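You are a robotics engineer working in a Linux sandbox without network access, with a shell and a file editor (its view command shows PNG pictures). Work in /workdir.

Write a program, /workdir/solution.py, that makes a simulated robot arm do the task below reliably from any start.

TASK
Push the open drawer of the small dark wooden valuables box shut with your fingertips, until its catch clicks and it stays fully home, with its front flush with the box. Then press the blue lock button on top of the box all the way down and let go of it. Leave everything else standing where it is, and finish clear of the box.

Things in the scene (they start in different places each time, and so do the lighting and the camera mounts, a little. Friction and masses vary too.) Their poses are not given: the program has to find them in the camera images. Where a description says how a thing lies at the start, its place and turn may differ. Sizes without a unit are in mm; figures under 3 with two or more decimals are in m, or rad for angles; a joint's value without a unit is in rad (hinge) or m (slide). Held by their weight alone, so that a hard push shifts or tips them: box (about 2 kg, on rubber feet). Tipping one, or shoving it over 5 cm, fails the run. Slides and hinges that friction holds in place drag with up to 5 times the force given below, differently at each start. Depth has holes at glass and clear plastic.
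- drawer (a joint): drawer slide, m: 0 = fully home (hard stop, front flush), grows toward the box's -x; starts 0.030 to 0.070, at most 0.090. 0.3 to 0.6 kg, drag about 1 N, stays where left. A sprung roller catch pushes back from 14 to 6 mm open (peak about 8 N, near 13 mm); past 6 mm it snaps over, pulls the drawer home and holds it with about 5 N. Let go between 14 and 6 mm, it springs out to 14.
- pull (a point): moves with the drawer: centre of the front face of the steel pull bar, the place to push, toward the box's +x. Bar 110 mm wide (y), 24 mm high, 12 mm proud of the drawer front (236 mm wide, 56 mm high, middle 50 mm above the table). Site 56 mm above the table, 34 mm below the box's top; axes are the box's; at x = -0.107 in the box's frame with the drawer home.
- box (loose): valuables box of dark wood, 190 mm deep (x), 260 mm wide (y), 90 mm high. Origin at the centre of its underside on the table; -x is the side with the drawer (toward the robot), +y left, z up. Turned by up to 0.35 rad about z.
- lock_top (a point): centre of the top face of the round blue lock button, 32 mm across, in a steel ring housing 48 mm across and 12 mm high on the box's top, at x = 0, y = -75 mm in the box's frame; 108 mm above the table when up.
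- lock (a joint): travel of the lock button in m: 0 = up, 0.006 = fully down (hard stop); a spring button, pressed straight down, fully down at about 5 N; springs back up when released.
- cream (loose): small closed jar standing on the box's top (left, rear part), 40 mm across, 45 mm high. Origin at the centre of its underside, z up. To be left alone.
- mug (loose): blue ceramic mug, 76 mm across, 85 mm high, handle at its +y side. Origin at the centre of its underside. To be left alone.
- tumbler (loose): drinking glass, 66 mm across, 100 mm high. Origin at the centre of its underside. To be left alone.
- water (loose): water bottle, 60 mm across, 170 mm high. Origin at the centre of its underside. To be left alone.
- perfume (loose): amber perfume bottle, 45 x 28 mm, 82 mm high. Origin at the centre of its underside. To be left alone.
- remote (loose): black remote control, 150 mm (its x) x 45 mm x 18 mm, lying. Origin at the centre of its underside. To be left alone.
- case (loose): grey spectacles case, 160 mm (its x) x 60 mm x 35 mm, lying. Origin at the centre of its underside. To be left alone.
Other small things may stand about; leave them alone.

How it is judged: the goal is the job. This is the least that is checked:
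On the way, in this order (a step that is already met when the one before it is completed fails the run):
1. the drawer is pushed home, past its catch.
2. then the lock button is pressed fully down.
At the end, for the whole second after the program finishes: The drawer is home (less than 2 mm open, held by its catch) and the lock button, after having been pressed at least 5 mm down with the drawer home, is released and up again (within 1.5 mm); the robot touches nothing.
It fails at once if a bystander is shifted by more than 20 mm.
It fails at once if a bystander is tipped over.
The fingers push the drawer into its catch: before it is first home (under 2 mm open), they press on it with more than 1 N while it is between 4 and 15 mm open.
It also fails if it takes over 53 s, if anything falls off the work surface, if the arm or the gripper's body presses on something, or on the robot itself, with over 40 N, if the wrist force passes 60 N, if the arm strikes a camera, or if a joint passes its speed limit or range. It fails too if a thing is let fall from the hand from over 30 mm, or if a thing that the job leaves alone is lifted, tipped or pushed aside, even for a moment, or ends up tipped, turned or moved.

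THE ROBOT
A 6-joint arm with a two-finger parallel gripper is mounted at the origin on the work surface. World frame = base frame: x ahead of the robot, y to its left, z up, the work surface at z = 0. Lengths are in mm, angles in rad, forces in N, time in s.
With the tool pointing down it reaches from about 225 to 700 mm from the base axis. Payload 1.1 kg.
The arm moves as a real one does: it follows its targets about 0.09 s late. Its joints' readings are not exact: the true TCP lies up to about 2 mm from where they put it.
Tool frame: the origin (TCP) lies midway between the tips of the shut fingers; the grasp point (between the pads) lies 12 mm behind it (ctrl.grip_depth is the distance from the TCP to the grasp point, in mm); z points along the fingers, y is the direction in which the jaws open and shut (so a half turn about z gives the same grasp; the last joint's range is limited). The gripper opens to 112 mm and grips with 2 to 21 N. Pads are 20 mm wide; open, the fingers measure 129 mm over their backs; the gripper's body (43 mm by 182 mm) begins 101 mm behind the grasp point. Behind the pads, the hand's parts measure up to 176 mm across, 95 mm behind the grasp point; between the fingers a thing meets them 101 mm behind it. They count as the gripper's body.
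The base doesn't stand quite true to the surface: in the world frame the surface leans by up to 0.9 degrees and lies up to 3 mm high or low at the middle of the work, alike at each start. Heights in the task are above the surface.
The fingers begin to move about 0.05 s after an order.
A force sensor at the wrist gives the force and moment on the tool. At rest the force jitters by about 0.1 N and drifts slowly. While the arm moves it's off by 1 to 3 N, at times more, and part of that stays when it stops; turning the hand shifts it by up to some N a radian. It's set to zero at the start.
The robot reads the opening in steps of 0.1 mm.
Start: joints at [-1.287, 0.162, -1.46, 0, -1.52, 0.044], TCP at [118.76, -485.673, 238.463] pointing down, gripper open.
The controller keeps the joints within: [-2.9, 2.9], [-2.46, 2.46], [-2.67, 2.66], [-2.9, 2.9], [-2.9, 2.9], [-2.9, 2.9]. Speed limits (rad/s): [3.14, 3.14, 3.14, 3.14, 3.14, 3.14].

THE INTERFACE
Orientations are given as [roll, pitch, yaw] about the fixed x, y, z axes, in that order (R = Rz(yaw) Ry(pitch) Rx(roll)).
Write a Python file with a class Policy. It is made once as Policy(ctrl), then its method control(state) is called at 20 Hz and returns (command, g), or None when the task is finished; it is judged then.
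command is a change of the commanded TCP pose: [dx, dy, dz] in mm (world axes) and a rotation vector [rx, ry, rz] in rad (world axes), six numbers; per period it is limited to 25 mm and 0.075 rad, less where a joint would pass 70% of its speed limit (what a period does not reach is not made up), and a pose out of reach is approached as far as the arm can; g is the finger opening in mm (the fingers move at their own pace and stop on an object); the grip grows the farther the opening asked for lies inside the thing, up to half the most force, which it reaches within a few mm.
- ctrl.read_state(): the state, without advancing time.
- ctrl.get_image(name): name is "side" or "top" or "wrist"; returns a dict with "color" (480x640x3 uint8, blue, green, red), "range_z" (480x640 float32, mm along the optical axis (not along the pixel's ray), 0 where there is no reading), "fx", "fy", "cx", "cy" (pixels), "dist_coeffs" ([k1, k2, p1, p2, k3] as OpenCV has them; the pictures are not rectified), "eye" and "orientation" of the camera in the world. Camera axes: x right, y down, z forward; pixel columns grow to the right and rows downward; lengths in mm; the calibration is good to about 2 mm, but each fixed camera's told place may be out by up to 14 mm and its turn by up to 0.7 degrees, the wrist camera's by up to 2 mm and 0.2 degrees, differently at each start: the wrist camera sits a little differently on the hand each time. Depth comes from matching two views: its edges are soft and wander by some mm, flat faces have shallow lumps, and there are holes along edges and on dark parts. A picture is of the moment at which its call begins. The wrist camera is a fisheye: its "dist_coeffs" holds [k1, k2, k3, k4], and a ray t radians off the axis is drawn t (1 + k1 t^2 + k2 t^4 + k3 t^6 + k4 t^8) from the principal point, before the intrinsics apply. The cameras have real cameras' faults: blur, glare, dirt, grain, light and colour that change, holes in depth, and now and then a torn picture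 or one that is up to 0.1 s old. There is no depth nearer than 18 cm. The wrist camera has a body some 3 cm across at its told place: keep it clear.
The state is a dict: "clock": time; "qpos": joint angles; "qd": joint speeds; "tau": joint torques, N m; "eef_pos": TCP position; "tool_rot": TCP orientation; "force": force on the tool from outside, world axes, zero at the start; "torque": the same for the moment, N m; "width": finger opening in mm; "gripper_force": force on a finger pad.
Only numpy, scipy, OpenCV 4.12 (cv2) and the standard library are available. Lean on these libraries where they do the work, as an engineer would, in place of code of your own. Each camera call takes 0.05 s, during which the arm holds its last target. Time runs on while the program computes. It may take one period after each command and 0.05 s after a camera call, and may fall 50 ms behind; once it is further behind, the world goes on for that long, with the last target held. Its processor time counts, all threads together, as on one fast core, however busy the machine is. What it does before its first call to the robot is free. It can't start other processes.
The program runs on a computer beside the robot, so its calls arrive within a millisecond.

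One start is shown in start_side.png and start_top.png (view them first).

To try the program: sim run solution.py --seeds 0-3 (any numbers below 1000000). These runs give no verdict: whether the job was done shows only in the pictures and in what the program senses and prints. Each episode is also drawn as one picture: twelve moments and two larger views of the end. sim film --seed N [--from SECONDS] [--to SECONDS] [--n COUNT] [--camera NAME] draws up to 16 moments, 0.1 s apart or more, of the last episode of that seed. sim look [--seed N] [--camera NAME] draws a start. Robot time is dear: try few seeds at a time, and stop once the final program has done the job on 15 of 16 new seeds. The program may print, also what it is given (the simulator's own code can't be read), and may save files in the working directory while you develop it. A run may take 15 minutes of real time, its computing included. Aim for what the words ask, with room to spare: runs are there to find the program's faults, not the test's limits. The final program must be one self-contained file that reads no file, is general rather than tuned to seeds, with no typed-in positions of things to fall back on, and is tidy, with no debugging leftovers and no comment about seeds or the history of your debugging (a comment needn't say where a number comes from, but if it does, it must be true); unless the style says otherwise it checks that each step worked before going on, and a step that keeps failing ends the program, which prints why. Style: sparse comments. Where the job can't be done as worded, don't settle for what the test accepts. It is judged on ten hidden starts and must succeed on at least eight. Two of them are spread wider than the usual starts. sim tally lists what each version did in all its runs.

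View /workdir/start_side.png

View /workdir/start_top.png

```bash
cd /workdir; ls -la; sim --help; sim run --help; sim look --help; nproc; python3 -c "import matplotlib" 
```

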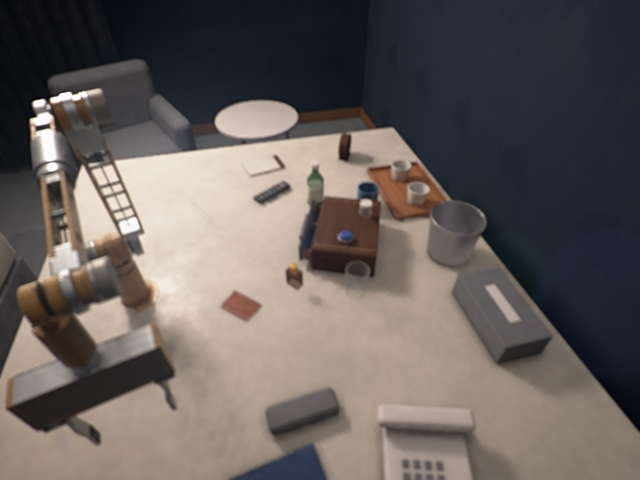

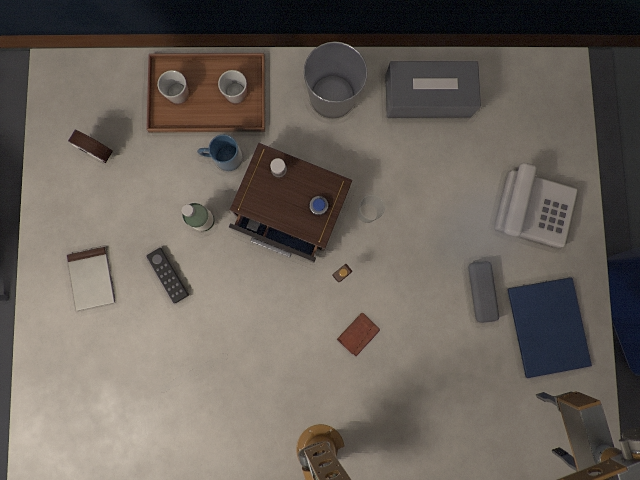

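```text
total 720
drwxr-xr-x  3 agent agent   4096 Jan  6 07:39 .
drwxr-xr-x 23 root  root    4096 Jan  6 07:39 ..
drwxr-xr-x  2 agent agent   4096 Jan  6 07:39 pics
-rw-r--r--  1 agent agent 300081 Jan  1  1970 start_side.png
-rw-r--r--  1 agent agent 418051 Jan  1  1970 start_top.png
usage: sim [-h] {run,look,film,tally} ...

positional arguments:
  {run,look,film,tally}

options:
  -h, --help            show this help message and exit
usage: sim run [-h] [--seeds SEEDS] [--film] program

positional arguments:
  program

options:
  -h, --help     show this help message and exit
  --seeds SEEDS
  --film
usage: sim look [-h] [--seed SEED] [--camera CAMERA]

options:
  -h, --help       show this help message and exit
  --seed SEED
  --camera CAMERA
4
Traceback (most recent call last):
  File "<string>", line 1, in <module>
    import matplotlib
ModuleNotFoundError: No module named 'matplotlib'
```

```bash
cd /workdir; for s in 1 2 3 4 5 6 7 8; do sim look --seed $s --camera top; done; sim look --seed 1 --camera wrist; ls pics; sim tally
```

```text
picture: /workdir/pics/look_1.png
picture: /workdir/pics/look_2.png
picture: /workdir/pics/look_3.png
picture: /workdir/pics/look_4.png
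picture: /workdir/pics/look_5.png
picture: /workdir/pics/look_6.png
picture: /workdir/pics/look_7.png
picture: /workdir/pics/look_8.png
picture: /workdir/pics/look_9.png
look_1.png
look_2.png
look_3.png
look_4.png
look_5.png
look_6.png
look_7.png
look_8.png
look_9.png
no runs yet
```

```bash
cd /workdir; python3 -c "
import cv2,numpy as np
im=[cv2.imread(f'pics/look_{i}.png') for i in range(1,10)]
print([i.shape for i in im])
cv2.imwrite('m.png',np.vstack([np.hstack(im[i:i+3]) for i in (0,3,6)]))"
```

View /workdir/m.png

```text
[(480, 640, 3), (480, 640, 3), (480, 640, 3), (480, 640, 3), (480, 640, 3), (480, 640, 3), (480, 640, 3), (480, 640, 3), (480, 640, 3)]
```

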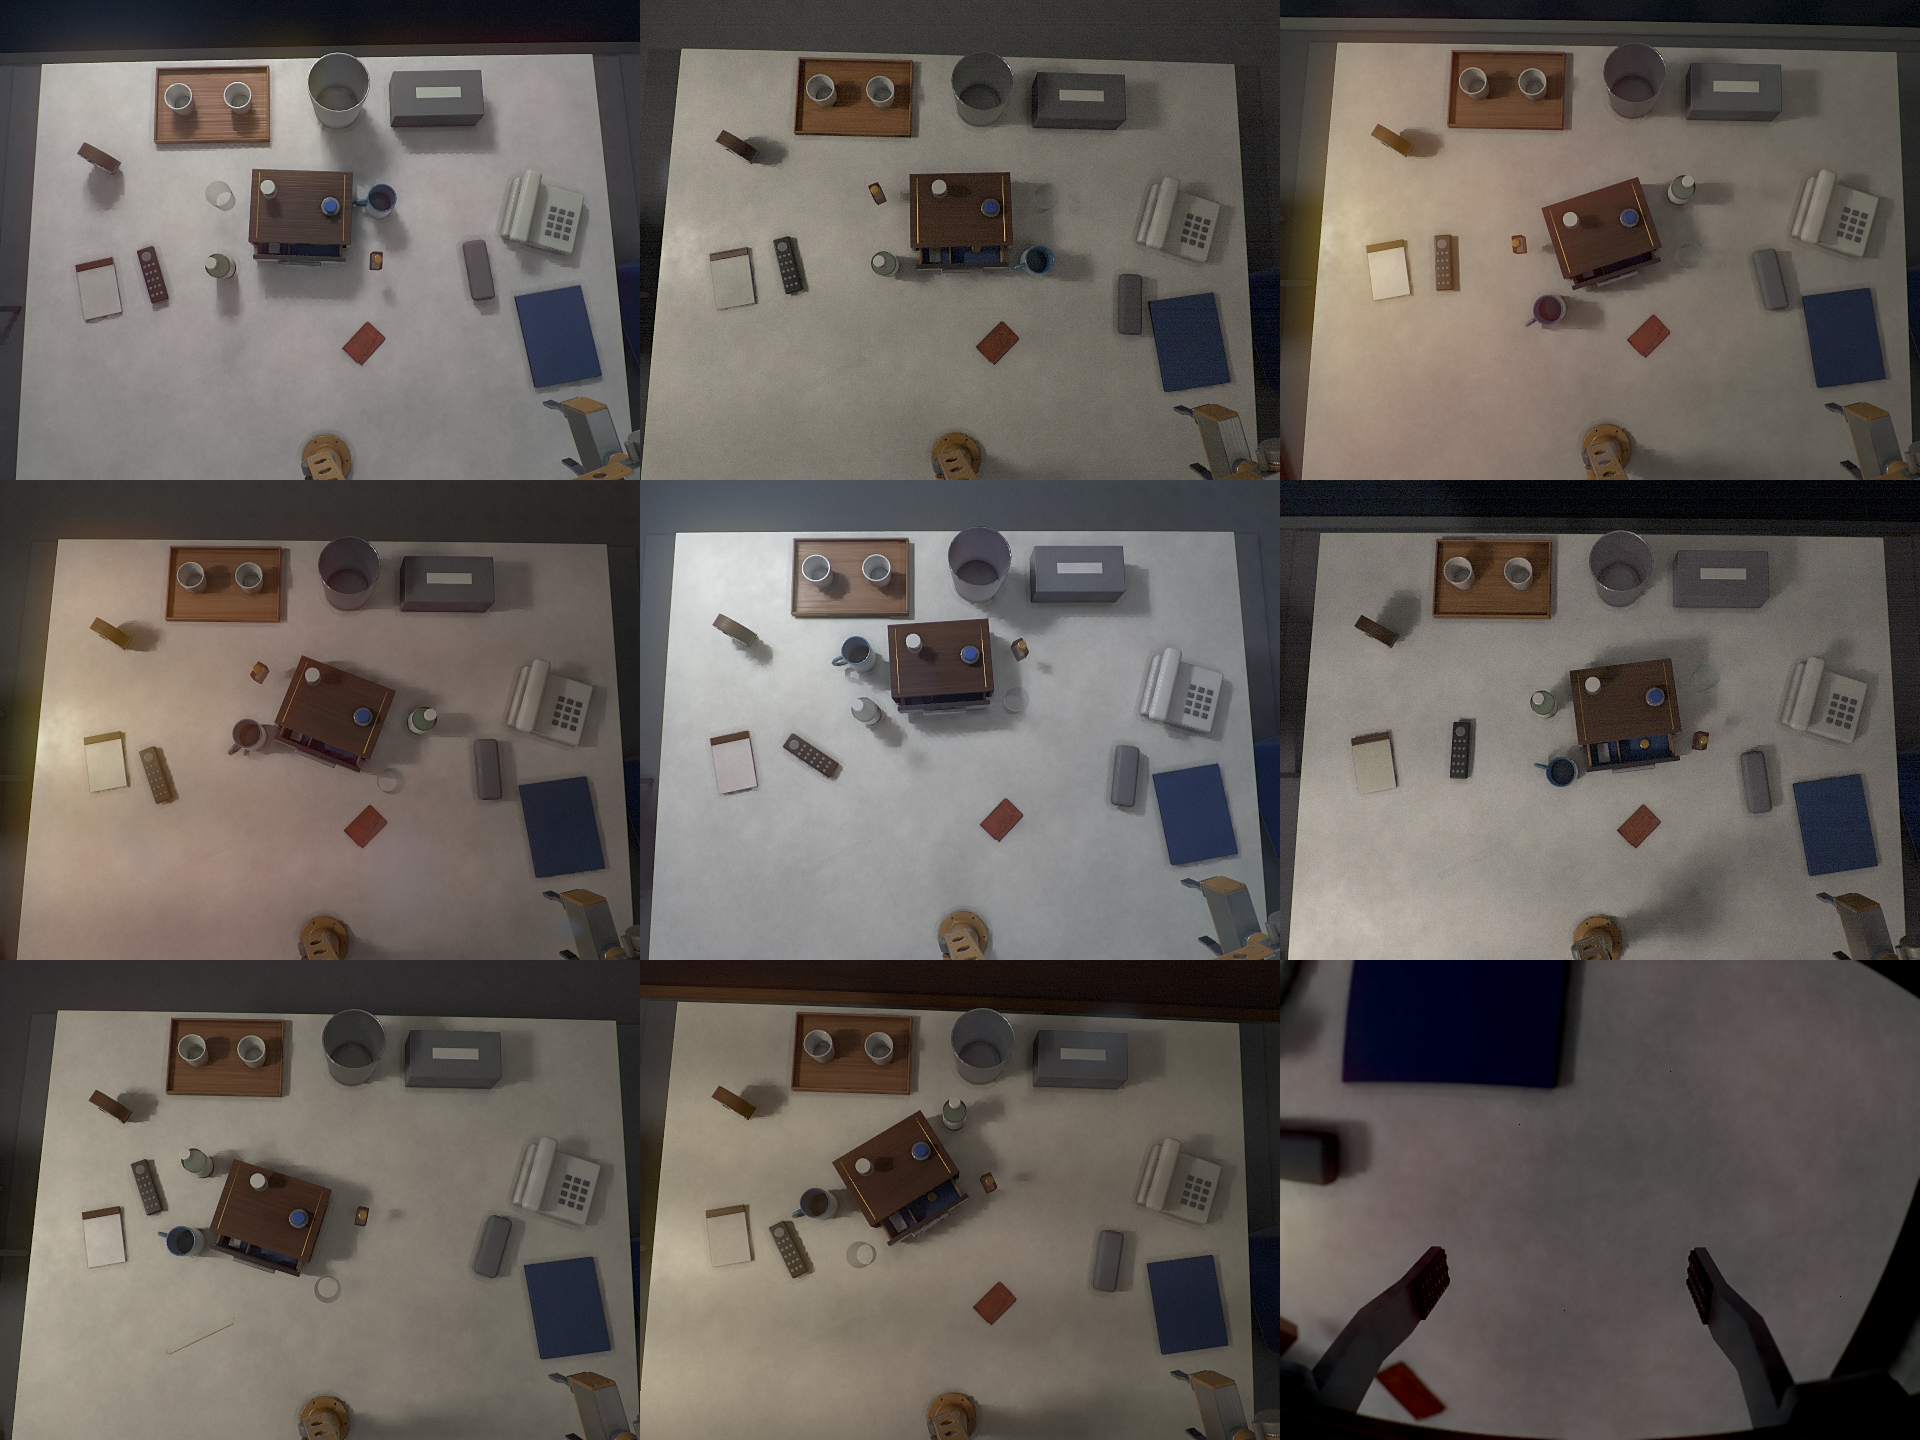

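```bash
cd /workdir; mkdir -p d; cat > probe.py <<'E'
import numpy as np, pickle, time
from scipy.spatial.transform import Rotation as Ro
class Policy:
    def __init__(s,c):
        s.c=c; s.g=s.run(); s.D={}
    def control(s,st):
        s.st=st
        return next(s.g,None)
    def go(s,p,R,n):
        dp=(p-s.p)/n; dr=(R*s.R.inv()).as_rotvec()/n
        for i in range(n): yield np.r_[dp,dr],0
        s.p=p; s.R=R
        for i in range(10): yield np.zeros(6),0
    def snap(s,k,names):
        for n in names: s.D[k+n]=s.c.get_image(n)
        s.D[k]=s.c.read_state(); print(k,s.D[k])
        for n in names: print({a:b for a,b in s.D[k+n].items() if a not in('color','range_z')})
    def run(s):
        s.p=np.array(s.st['eef_pos']); s.R=Ro.from_euler('xyz',s.st['tool_rot'])
        s.snap('a',['top','side','wrist'])
        print(s.R.as_matrix().round(3))
        yield from s.go(np.array([300,-300,280.]),Ro.from_rotvec([0,0,.6])*s.R,25)
        yield from s.go(np.array([400,0,280.]),Ro.from_rotvec([0,0,.731])*s.R,30)
        s.snap('b',['top','side','wrist'])
        yield from s.go(np.array([450,0,200.]),s.R,20)
        s.snap('c',['top','side','wrist'])
        pickle.dump(s.D,open(f'd/p{int(time.time()*10)}.pkl','wb'))
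E
sim run probe.py --seeds 1; ls d pics
```

```text
seed 1: ran (7.0 s)
  peaks (forces smoothed over 0.04 s; joint_speed as a share of its limit): {'wrist_N': 2.6, 'joint_speed': 0.18}
  printed:
    a {'clock': 0.15, 'qpos': array([-1.28449476,  0.1614806 , -1.46651702,  0.00293368, -1.5215101 ,
            0.04235022]), 'qd': array([ 3.79168907e-04,  9.78440666e-05, -6.11288588e-04, -4.47365167e-05,
           -1.36322766e-03, -2.29130326e-03]), 'tau': array([ -0.10109123, -11.84189084,   7.70662175,  -0.46303272,
            -0.06384274,   0.02024203]), 'eef_pos': array([ 120.16831223, -482.57822206,  235.4801368 ]), 'tool_rot': array([-3.13900142,  0.00803218, -1.3269907 ]), 'force': array([ 0.25107127,  0.16245129, -0.00610852]), 'torque': array([ 0.00966609, -0.01694437,  0.01082491]), 'gripper_force': 0.0, 'width': 111.54}
    {'fx': 461.06, 'fy': 460.9133333333333, 'cx': 322.09999999999997, 'cy': 239.18666666666664, 'dist_coeffs': array([ 7.630e-03, -4.988e-02, -9.000e-05, -4.700e-04,  3.309e-02]), 'eye': array([ 384.29701863,   -1.3253562 , 1241.37735846]), 'orientation': array([-3.0013265 ,  0.01771532, -1.59042124])}
    {'fx': 391.58, 'fy': 391.13, 'cx': 319.92, 'cy': 238.51, 'dist_coeffs': array([-0.05389,  0.05909, -0.00084,  0.00067, -0.01916]), 'eye': array([ 334.52996371, -796.25090962,  878.25239911]), 'orientation': array([-2.33462495,  0.01560146, -0.28694491])}
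    {'fx': 419.3, 'fy': 419.0, 'cx': 319.5, 'cy': 239.5, 'dist_coeffs': array([-0.012,  0.   ,  0.   ,  0.   ]), 'eye': array([ 124.24911656, -566.82417407,  407.6101089 ]), 'orientation': array([ 2.85310585e+00,  2.65937457e-03, -2.89853105e+00])}
    [[ 0.241 -0.97   0.   ]
     [-0.97  -0.241  0.008]
     [-0.008 -0.002 -1.   ]]
    b {'clock': 4.05, 'qpos': array([ 4.68699480e-02, -1.04346289e-01, -1.63071624e+00, -7.79903174e-05,
           -1.61484129e+00,  4.73059450e-02]), 'qd': array([ 0.00243418,  0.00140134, -0.0001886 , -0.00174879, -0.00299669,
           -0.00039488]), 'tau': array([ 4.63315175e-01, -4.72909144e+00,  9.03790911e+00, -4.37693264e-01,
           -1.50242522e-01,  6.99538267e-03]), 'eef_pos': array([398.76464047,  -3.27491942, 283.01840722]), 'tool_rot': array([ 3.14153286e+00, -3.84678643e-04, -4.39434380e-04]), 'force': array([ 0.34317785,  1.21075253, -0.15576183]), 'torque': array([ 0.01465855, -0.01438472,  0.0236468 ]), 'gripper_force': 0.0, 'width': 0.429}
    {'fx': 461.06, 'fy': 460.9133333333333, 'cx': 322.09999999999997, 'cy': 239.18666666666664, 'dist_coeffs': array([ 7.630e-03, -4.988e-02, -9.000e-05, -4.700e-04,  3.309e-02]), 'eye': array([ 384.29701863,   -1.3253562 , 1241.37735846]), 'orientation': array([-3.0013265 ,  0.01771532, -1.59042124])}
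    {'fx': 391.58, 'fy': 391.13, 'cx': 319.92, 'cy': 238.51, 'dist_coeffs': array([-0.05389,  0.05909, -0.00084,  0.00067, -0.01916]), 'eye': array([ 334.52996371, -796.25090962,  878.25239911]), 'orientation': array([-2.33462495,  0.01560146, -0.28694491])}
    {'fx': 419.3, 'fy': 419.0, 'cx': 319.5, 'cy': 239.5, 'dist_coeffs': array([-0.012,  0.   ,  0.   ,  0.   ]), 'eye': array([480.02832111, -19.21289862, 455.912964  ]), 'orientation': array([ 2.86167191e+00,  1.03257501e-04, -1.57195103e+00])}
    c {'clock': 5.7, 'qpos': array([ 4.19807055e-02,  3.72281830e-02, -1.67696068e+00, -8.91592222e-05,
           -1.42805217e+00,  4.20927281e-02]), 'qd': array([-0.00104344, -0.00067964, -0.00022408,  0.00207784, -0.00033518,
            0.00010876]), 'tau': array([-0.55269507, -7.12917326,  7.03816003, -0.33415618,  0.10654284,
           -0.0843894 ]), 'eef_pos': array([448.52697104,  -3.13663218, 202.71519341]), 'tool_rot': array([ 3.14147720e+00,  6.44093129e-04, -9.93473026e-05]), 'force': array([0.39298326, 1.16859929, 0.19355708]), 'torque': array([0.02616735, 0.00207348, 0.01845372]), 'gripper_force': 0.0, 'width': 0.429}
    {'fx': 461.06, 'fy': 460.9133333333333, 'cx': 322.09999999999997, 'cy': 239.18666666666664, 'dist_coeffs': array([ 7.630e-03, -4.988e-02, -9.000e-05, -4.700e-04,  3.309e-02]), 'eye': array([ 384.29701863,   -1.3253562 , 1241.37735846]), 'orientation': array([-3.0013265 ,  0.01771532, -1.59042124])}
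    {'fx': 391.58, 'fy': 391.13, 'cx': 319.92, 'cy': 238.51, 'dist_coeffs': array([-0.05389,  0.05909, -0.00084,  0.00067, -0.01916]), 'eye': array([ 334.52996371, -796.25090962,  878.25239911]), 'orientation': array([-2.33462495,  0.01560146, -0.28694491])}
    {'fx': 419.3, 'fy': 419.0, 'cx': 319.5, 'cy': 239.5, 'dist_coeffs': array([-0.012,  0.   ,  0.   ,  0.   ]), 'eye': array([529.98602894, -18.98047161, 375.47463284]), 'orientation': array([ 2.86044778e+00,  4.46175041e-05, -1.57151115e+00])}
seed 1 drawn, picture: /workdir/pics/film_1_1.png
1 run
d:
p17992212125.pkl

pics:
film_1_1.png
look_1.png
look_2.png
look_3.png
look_4.png
look_5.png
look_6.png
look_7.png
look_8.png
look_9.png
```

```bash
cd /workdir; python3 -c "
import cv2,numpy as np,pickle,glob
D=pickle.load(open(glob.glob('d/p*.pkl')[0],'rb'))
def dv(d,a,b): 
    v=cv2.applyColorMap(np.uint8(np.clip((d-a)/(b-a),0,1)*255),cv2.COLORMAP_TURBO); v[d==0]=0; return v
cv2.imwrite('m.png',np.vstack([np.hstack([D[k]['color'] for k in ('atop','bwrist','cwrist')]),np.hstack([dv(D['atop']['range_z'],1050,1350),dv(D['bwrist']['range_z'],250,550),dv(D['cwrist']['range_z'],180,450)]),np.hstack([D[k]['color'] for k in ('btop','bside','cside')])]))"
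```

View /workdir/m.png

View /workdir/pics/film_1_1.png

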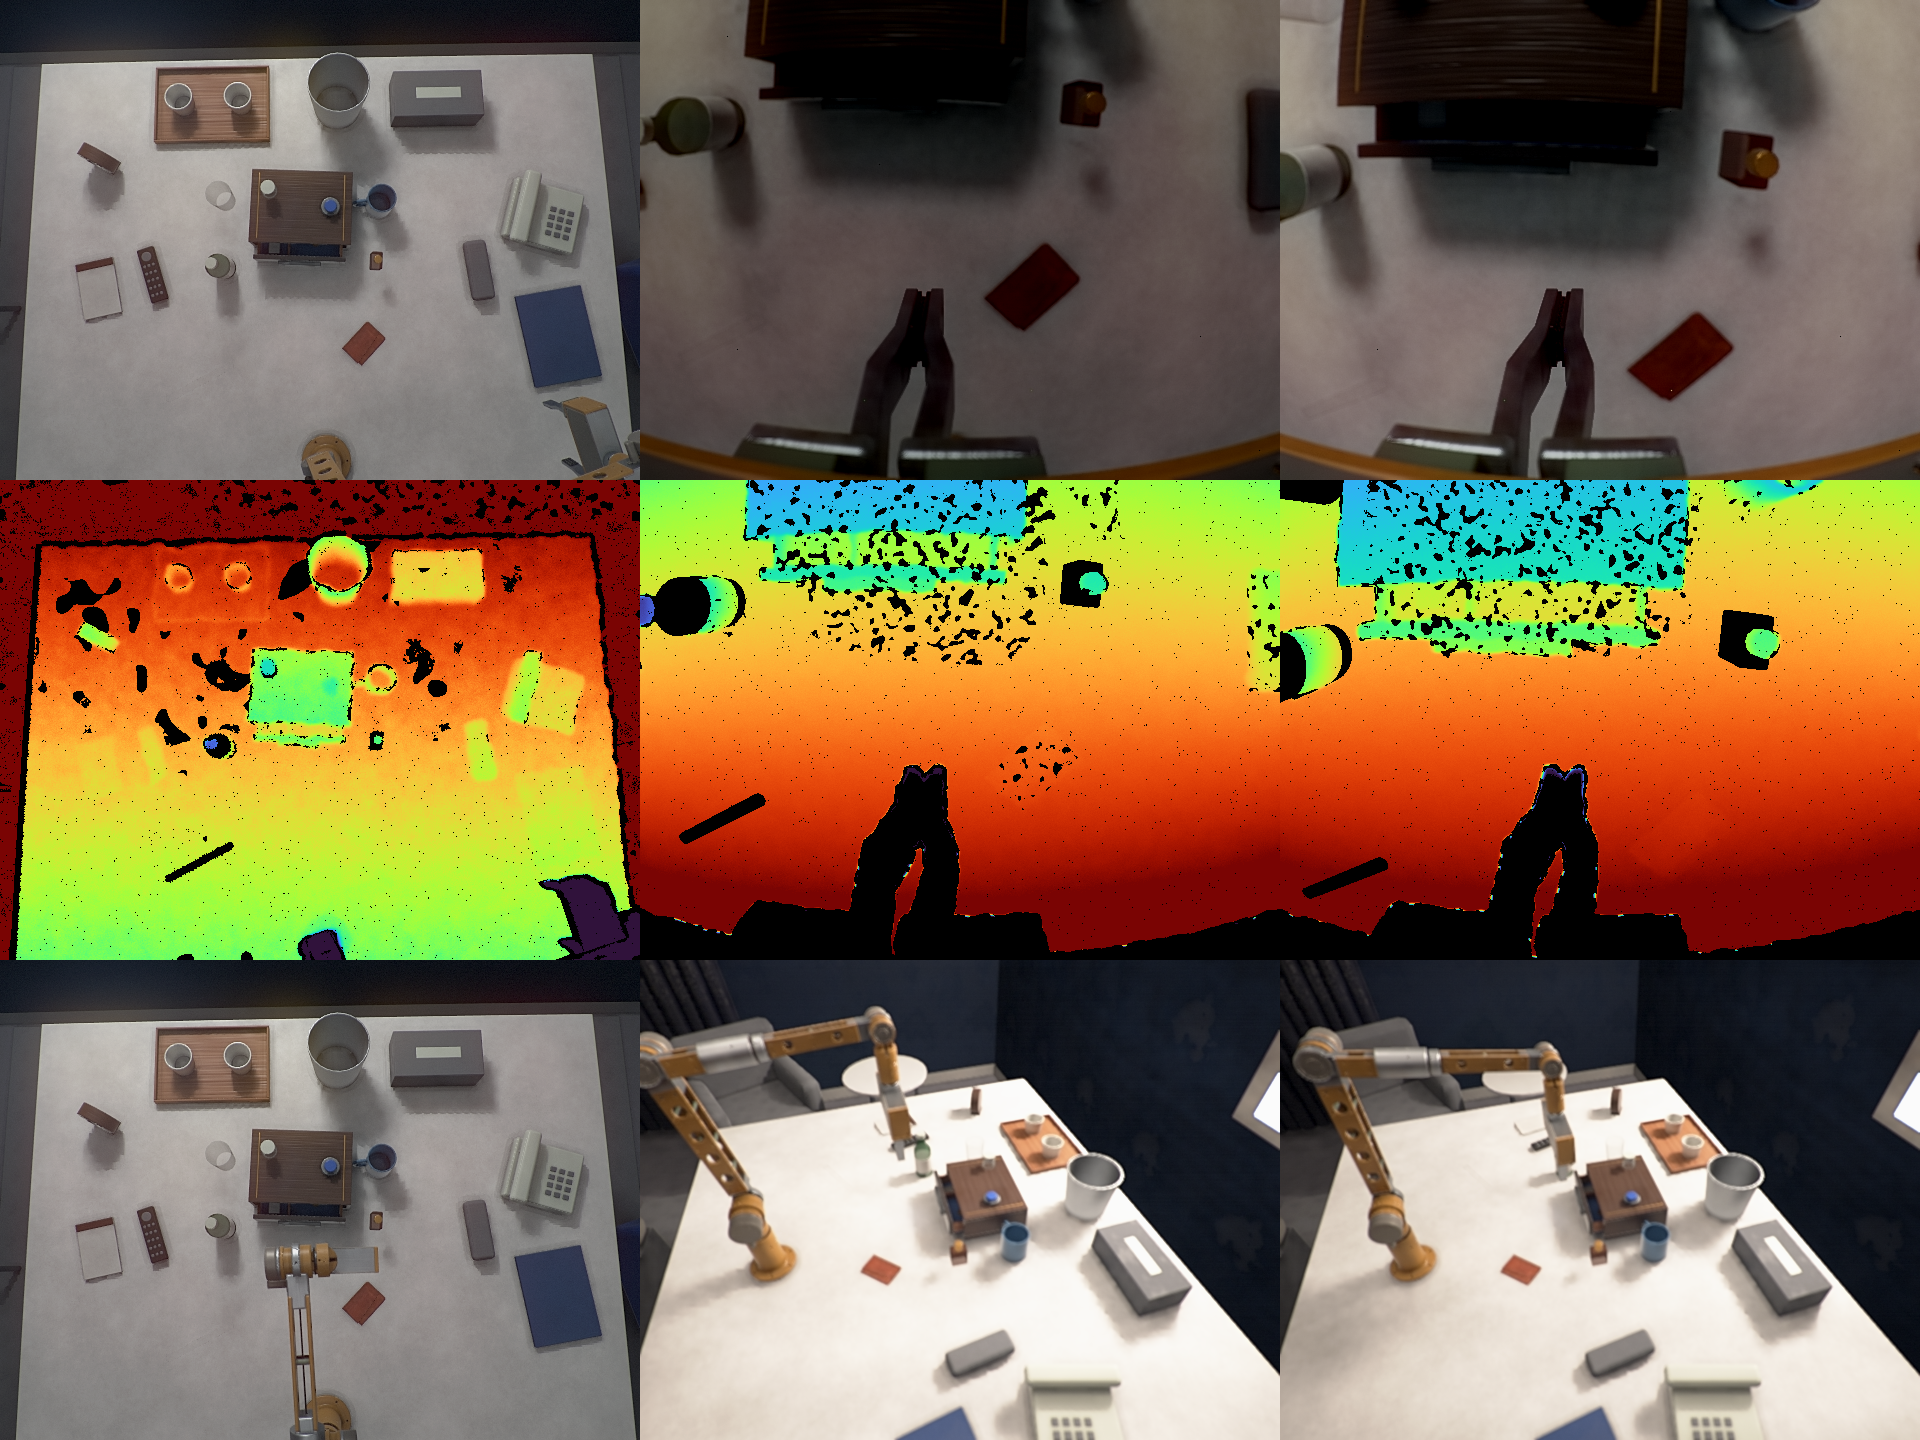

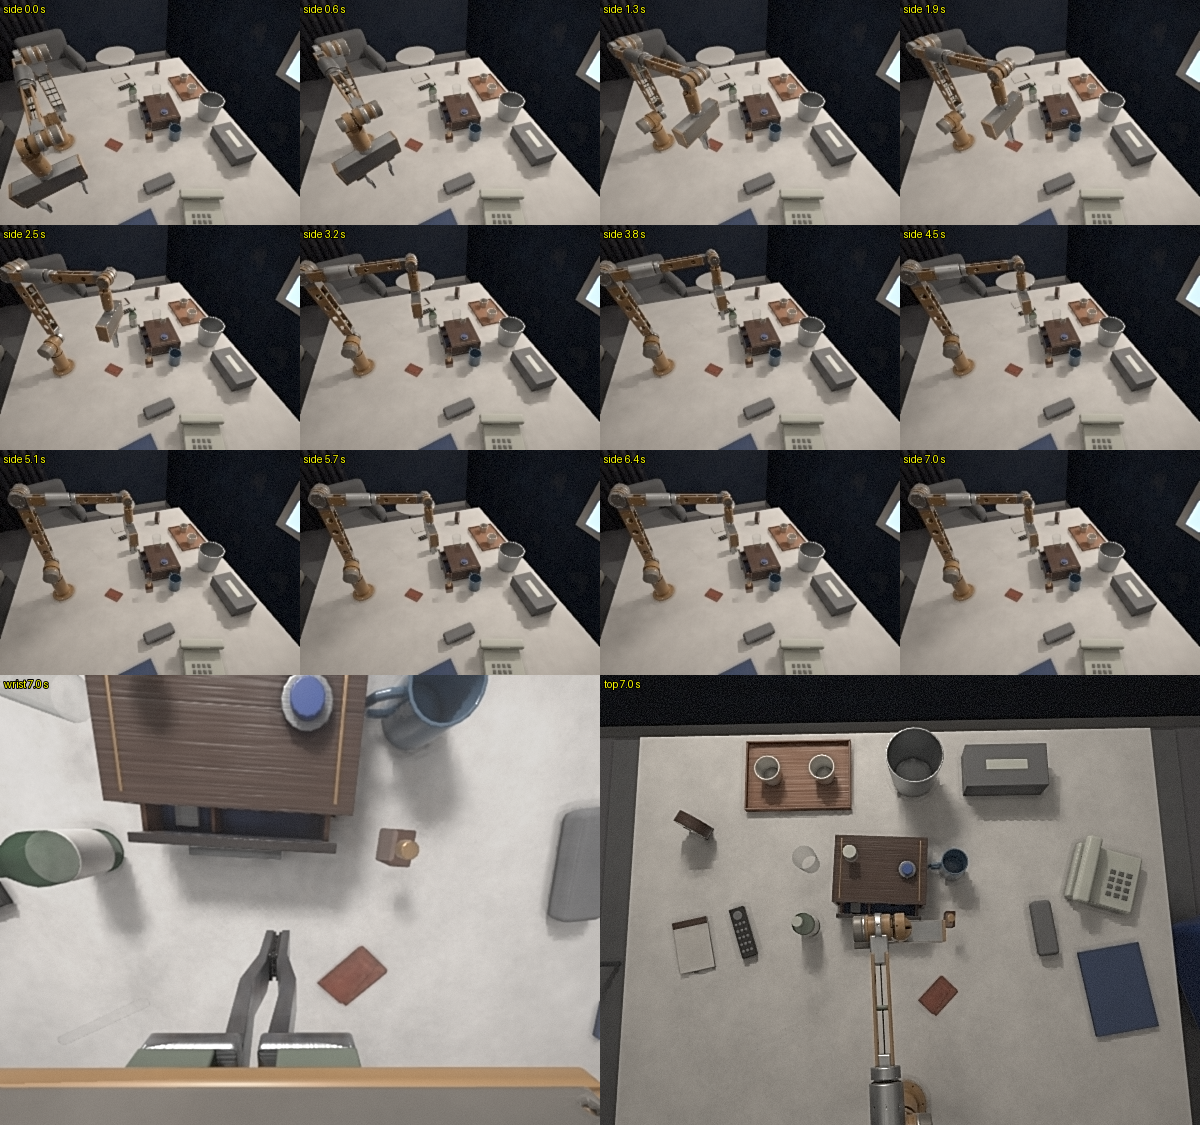

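```bash
cd /workdir; cat > solution.py <<'E'
"""Push the valuables box's drawer home, then press and release its lock button (mm, rad, N, s)."""
import cv2
import numpy as np
from scipy.optimize import least_squares
from scipy.spatial.transform import Rotation
from scipy.special import expit

cv2.setNumThreads(1)

DT = 0.05
UP = np.array([0.0, 0.0, 1.0])

# Box frame
HALF = np.array([95.0, 130.0])
TOP = 90.0
PULL_X, PULL_Z = -107.0, 56.0
LOCK = np.array([0.0, -75.0, 108.0])

PAD_HALF = 10.0
OPEN, SHUT = 112.0, 0.0
TRAVEL_Z = 245.0
PUSH_TILT = 0.45


class Failure(Exception):
    pass


def tool_rotation(yaw, tilt):
    """Fingers down, leaning by tilt so that their tips lead toward yaw."""
    return Rotation.from_euler("xyz", [np.pi, -tilt, yaw])


class View:
    """A depth picture as world points, with their heights above the fitted table plane."""

    def __init__(self, image, fisheye):
        v, u = np.mgrid[0:480:2, 0:640:2].reshape(2, -1)
        depth = image["range_z"][v, u]
        v, u, depth = v[depth > 0], u[depth > 0], depth[depth > 0]
        if len(depth) < 5000:
            raise Failure("too little depth in the picture")
        K = np.array([[image["fx"], 0, image["cx"]], [0, image["fy"], image["cy"]], [0, 0, 1]])
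        undistort = cv2.fisheye.undistortPoints if fisheye else cv2.undistortPoints
        xy = undistort(np.c_[u, v].astype(float)[:, None], K, np.asarray(image["dist_coeffs"], float))[:, 0]
        rays = Rotation.from_euler("xyz", image["orientation"]).apply(np.c_[xy, np.ones(len(xy))])
        self.eye = np.asarray(image["eye"], float)
        self.points = self.eye + rays * depth[:, None]
        self.plane = self.fit_table()
        self.height = self.height_of(self.points)

    def fit_table(self):
        p = self.points[::5]
        p = p[(np.hypot(p[:, 0], p[:, 1]) < 900) & (np.abs(p[:, 2]) < 45)]
        if len(p) < 300:
            raise Failure("the table is not in view")
        A = np.c_[p[:, :2], np.ones(len(p))]
        plane = np.array([0, 0, np.median(p[:, 2])])
        for band in (20, 10, 5, 3, 3):
            near = np.abs(p[:, 2] - A @ plane) < band
            plane = np.linalg.lstsq(A[near], p[near, 2], rcond=None)[0]
        return plane

    def height_of(self, p):
        return p[..., 2] - p[..., :2] @ self.plane[:2] - self.plane[2]

    def rays_at(self, chosen, height):
        """Where the chosen points' rays cross the given height."""
        eye_height = self.height_of(self.eye)
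        share = (eye_height - height) / (eye_height - self.height[chosen])
        return self.eye + (self.points[chosen] - self.eye) * share[:, None]


class Box:
    """The box's frame, standing on the table plane."""

    def __init__(self, x, y, yaw, plane):
        self.yaw = yaw
        self.origin = np.array([x, y, plane @ [x, y, 1]])
        self.rot = Rotation.from_rotvec([plane[1], -plane[0], 0]) * Rotation.from_rotvec(yaw * UP)

    def world(self, p):
        return self.origin + self.rot.apply(p)

    def local(self, p):
        return self.rot.apply(p - self.origin, inverse=True)


def find_box(view):
    """Search a height map for a rectangle of the lid's size and height."""
    cell, n = 5.0, 300
    corner = np.array([-250.0, -750.0])
    ij = np.floor((view.points[:, :2] - corner) / cell).astype(int)
    inside = ((ij >= 0) & (ij < n)).all(axis=1)
    lid = np.zeros((n, n), np.float32)
    lid[tuple(ij[inside & (np.abs(view.height - TOP) < 10)].T[::-1])] = 1
    lid = cv2.morphologyEx(lid, cv2.MORPH_CLOSE, np.ones((3, 3)))
    size = (2 * HALF / cell).astype(int) + 1
    best = (0.0, None, None)
    for yaw in np.arange(-0.9, 0.91, 0.04):
        M = cv2.getRotationMatrix2D((n / 2, n / 2), np.degrees(yaw), 1)
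        turned = cv2.warpAffine(lid, M, (n, n))
        core, wide = (cv2.boxFilter(turned, -1, tuple(size + rim), normalize=False) for rim in (0, 8))
        _, score, _, spot = cv2.minMaxLoc((2 * core - wide) / size.prod())
        if score > best[0]:
            best = (score, cv2.invertAffineTransform(M) @ [*spot, 1], yaw)
    score, spot, yaw = best
    if score < 0.55:
        raise Failure("the box is not to be seen")
    return Box(*(corner + (spot + 0.5) * cell), yaw, view.plane)


def fit_box(view, box):
    """Refine the pose by fitting the lid's outline between lid points and lower points."""
    p = box.local(view.points)
    middle = (np.abs(p[:, :2]) < HALF - 30).all(axis=1) & (np.abs(view.height - TOP) < 12)
    if middle.sum() < 300:
        raise Failure("the lid is not where it was expected")
    level = np.median(view.height[middle])
    chosen = view.height < level + 5
    on_lid = view.height[chosen] > level - 5
    crossings = view.rays_at(chosen, level)

    def outside(pose, q):
        return (np.abs(Box(*pose[:3], view.plane).local(q)[:, :2]) - HALF).max(axis=1) - pose[3]

    pose = np.r_[box.origin[:2], box.yaw, 0]
    for band, soft in ((45, 8.0), (12, 1.5)):
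        near = np.abs(outside(pose, crossings)) < band
        q, label = crossings[near], on_lid[near]
        fit = least_squares(lambda s: expit(-outside(s, q) / soft) - label, pose,
                            x_scale=[1, 1, 0.01, 1], max_nfev=12)
        pose = fit.x
    view.dbg = (level, pose[3], np.mean(np.abs(fit.fun) > 0.5))
    if abs(pose[3]) > 5 or np.mean(np.abs(fit.fun) > 0.5) > 0.2:
        raise Failure("the lid's outline does not fit")
    return Box(*pose[:3], view.plane)


def drawer_opening(view, box):
    """How far the drawer's front, on both sides of the pull, stands out from the box."""
    x, y, z = box.local(view.points).T
    front = (np.abs(np.abs(y) - 85) < 20) & (z > 60) & (z < 84) & (x > -200) & (x < -85)
    if front.sum() < 20:
        raise Failure("the drawer's front is not to be seen")
    return -HALF[0] - np.percentile(x[front], 15)


def find_button(view, box):
    p = box.local(view.points)
    cap = (np.hypot(*(p - LOCK)[:, :2].T) < 35) & (np.abs(p[:, 2] - LOCK[2]) < 3.5)
    if cap.sum() < 20:
        raise Failure("the lock button is not to be seen")
    return np.median(p[cap], axis=0)


class Policy:
    def __init__(self, ctrl):
        self.ctrl = ctrl
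        self.grip = OPEN
        self.state = None
        self.steps = self.run()

    def control(self, state):
        self.state = state
        return next(self.steps, None)

    @property
    def tcp(self):
        return np.asarray(self.state["eef_pos"], float)

    def step(self, shift=(0, 0, 0), turn=(0, 0, 0)):
        return np.r_[shift, turn].astype(float), self.grip

    def wait(self, seconds):
        for _ in range(round(seconds / DT)):
            yield self.step()

    def move(self, goal, rot=None, speed=220.0):
        now = Rotation.from_euler("xyz", self.state["tool_rot"])
        shift = goal - self.tcp
        turn = np.zeros(3) if rot is None else (rot * now.inv()).as_rotvec()
        seconds = max(np.linalg.norm(shift) / speed, np.linalg.norm(turn) / 0.6, 0.4)
        for share in np.diff(1 - np.cos(np.linspace(0, np.pi, int(seconds / DT) + 2))) / 2:
            yield self.step(shift * share, turn * share)
        yield from self.wait(0.3)

    def look(self, name):
        return View(self.ctrl.get_image(name), name == "wrist")

    def run(self):
        box = find_box(self.look("top"))
        print("top", box.origin, box.yaw)
        rot = tool_rotation(box.yaw, PUSH_TILT)
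        yield from self.move(box.world([-120, 0, TRAVEL_Z]), rot)
        for i in range(3):
            view = self.look("wrist")
            box = fit_box(view, box)
            opening = drawer_opening(view, box)
            print(box.origin, box.yaw, view.plane, view.dbg, opening, find_button(view, box))
            yield self.step()
        self.box = box
        self.grip = SHUT
        rot = tool_rotation(box.yaw, PUSH_TILT)
        x = PULL_X - opening - 30
        yield from self.move(box.world([x, 0, 190]), rot)
        yield from self.move(box.world([x, 0, PULL_Z - PAD_HALF * np.sin(PUSH_TILT)]), rot, 120)
        yield from self.wait(0.3)
        f0 = self.state["force"]
        d = box.rot.apply([1, 0, 0])
        self.tag = "push"
        while True:
            gap = PULL_X - box.local(self.tcp)[0] - 9
            f = -(self.state["force"] - f0) @ d
            if f > 16 or gap < -6 or (gap < 4 and f > 8): break
            yield self.step(d * DT * (25 if gap > 24 else 6))
        yield from self.wait(0.3)
        self.tag = None
        yield from self.move(self.tcp - 25 * d)
        self.grip = OPEN
        yield from self.move(box.world([-150, 0, 200]), rot)
        for i in range(2):
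            view = self.look("wrist")
            box2 = fit_box(view, box)
            print(box2.origin, box2.yaw, view.dbg, drawer_opening(view, box2), find_button(view, box2))
            yield self.step()
        self.grip = SHUT
        rot = tool_rotation(box.yaw, 0)
        yield from self.move(box.world(LOCK + 70 * UP), rot)
        yield from self.move(box.world(LOCK + 12 * UP), rot)
        self.look("wrist")
        yield from self.wait(0.3)
        f0 = self.state["force"]
        self.tag = "press"
        while (self.state["force"] - f0)[2] < 10 and box.local(self.tcp)[2] > 95:
            yield self.step(-UP * DT * 6)
        yield from self.wait(0.5)
        self.tag = None
        yield from self.move(box.world(LOCK + 100 * UP), rot)
E
cat > mkdev.sh <<'E'
cat solution.py > dev.py
cat >> dev.py <<'F'

import pickle, time
np.set_printoptions(precision=3, suppress=True)
Base = Policy
class Spy:
    def __init__(s, c): s.c = c; s.imgs = []
    def get_image(s, n):
        i = s.c.get_image(n); s.imgs.append((n, i)); return i
    def __getattr__(s, k): return getattr(s.c, k)
class Policy(Base):
    def __init__(s, c):
        s.tag = None; s.box = None; s.log = []
        super().__init__(Spy(c))
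    def control(s, st):
        r = None
        try:
            r = super().control(st)
            s.log.append((s.tag, dict(st), r))
            return r
        finally:
            if r is None:
                f = f'd/r{int(time.time()*1000)}.pkl'; print(f)
                b = s.box
                pickle.dump(dict(imgs=s.ctrl.imgs, log=s.log, box=b and (b.origin, b.rot.as_matrix())), open(f, 'wb'))
F
E
cat > t0.py <<'E'
import pickle,glob,time,solution as S
D=pickle.load(open(glob.glob('d/p*.pkl')[0],'rb'))
t=time.time();v=S.View(D['atop'],False);b=S.find_box(v);print(b.origin,b.yaw,v.plane,time.time()-t)
b=S.fit_box(v,b);print(b.origin,b.yaw,v.dbg,time.time()-t)
v=S.View(D['cwrist'],True);print(v.plane);b=S.fit_box(v,b);print(b.origin,b.yaw,v.dbg,S.drawer_opening(v,b))
print(S.tool_rotation(0,.45).as_matrix())
E
python3 t0.py
```

```text
[636.76337068  69.56971965  -9.69273163] -0.059999999999999276 [ 7.19346510e-03  1.89490532e-02 -1.55915470e+01] 0.06747817993164062
Traceback (most recent call last):
  File "/workdir/t0.py", line 4, in <module>
    b=S.fit_box(v,b);print(b.origin,b.yaw,v.dbg,time.time()-t)
  File "/workdir/solution.py", line 136, in fit_box
    raise Failure("the lid's outline does not fit")
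solution.Failure: the lid's outline does not fit
```

```bash
cd /workdir; cat > t0.py <<'E'
import pickle,glob,time,solution as S
D=pickle.load(open(glob.glob('d/p*.pkl')[0],'rb'))
t=time.time();v=S.View(D['atop'],False);b=S.find_box(v);print(b.origin,b.yaw,v.plane,time.time()-t)
try: S.fit_box(v,b)
except Exception: print(v.dbg)
v=S.View(D['cwrist'],True);print(v.plane)
try: b=S.fit_box(v,b);print(b.origin,b.yaw,v.dbg,S.drawer_opening(v,b))
except Exception as e: print(e,v.dbg)
print(S.tool_rotation(0,.45).as_matrix())
E
python3 t0.py
```

```text
[636.76337068  69.56971965  -9.69273163] -0.059999999999999276 [ 7.19346510e-03  1.89490532e-02 -1.55915470e+01] 0.05108070373535156
(np.float64(90.75454422289059), np.float64(-6.614595972026748), np.float64(0.15880503144654087))
[ 0.00599367  0.00707237 -4.64674044]
[ 6.42656482e+02  4.98377012e+01 -4.42397760e-01] -0.05912416555504717 (np.float64(90.49244947221933), np.float64(-1.1993192927514735), np.float64(0.029356315647724212)) 39.64267990927482
[[ 9.00447102e-01 -5.32679149e-17  4.34965534e-01]
 [ 3.08148791e-33 -1.00000000e+00 -1.22464680e-16]
 [ 4.34965534e-01  1.10272966e-16 -9.00447102e-01]]
```

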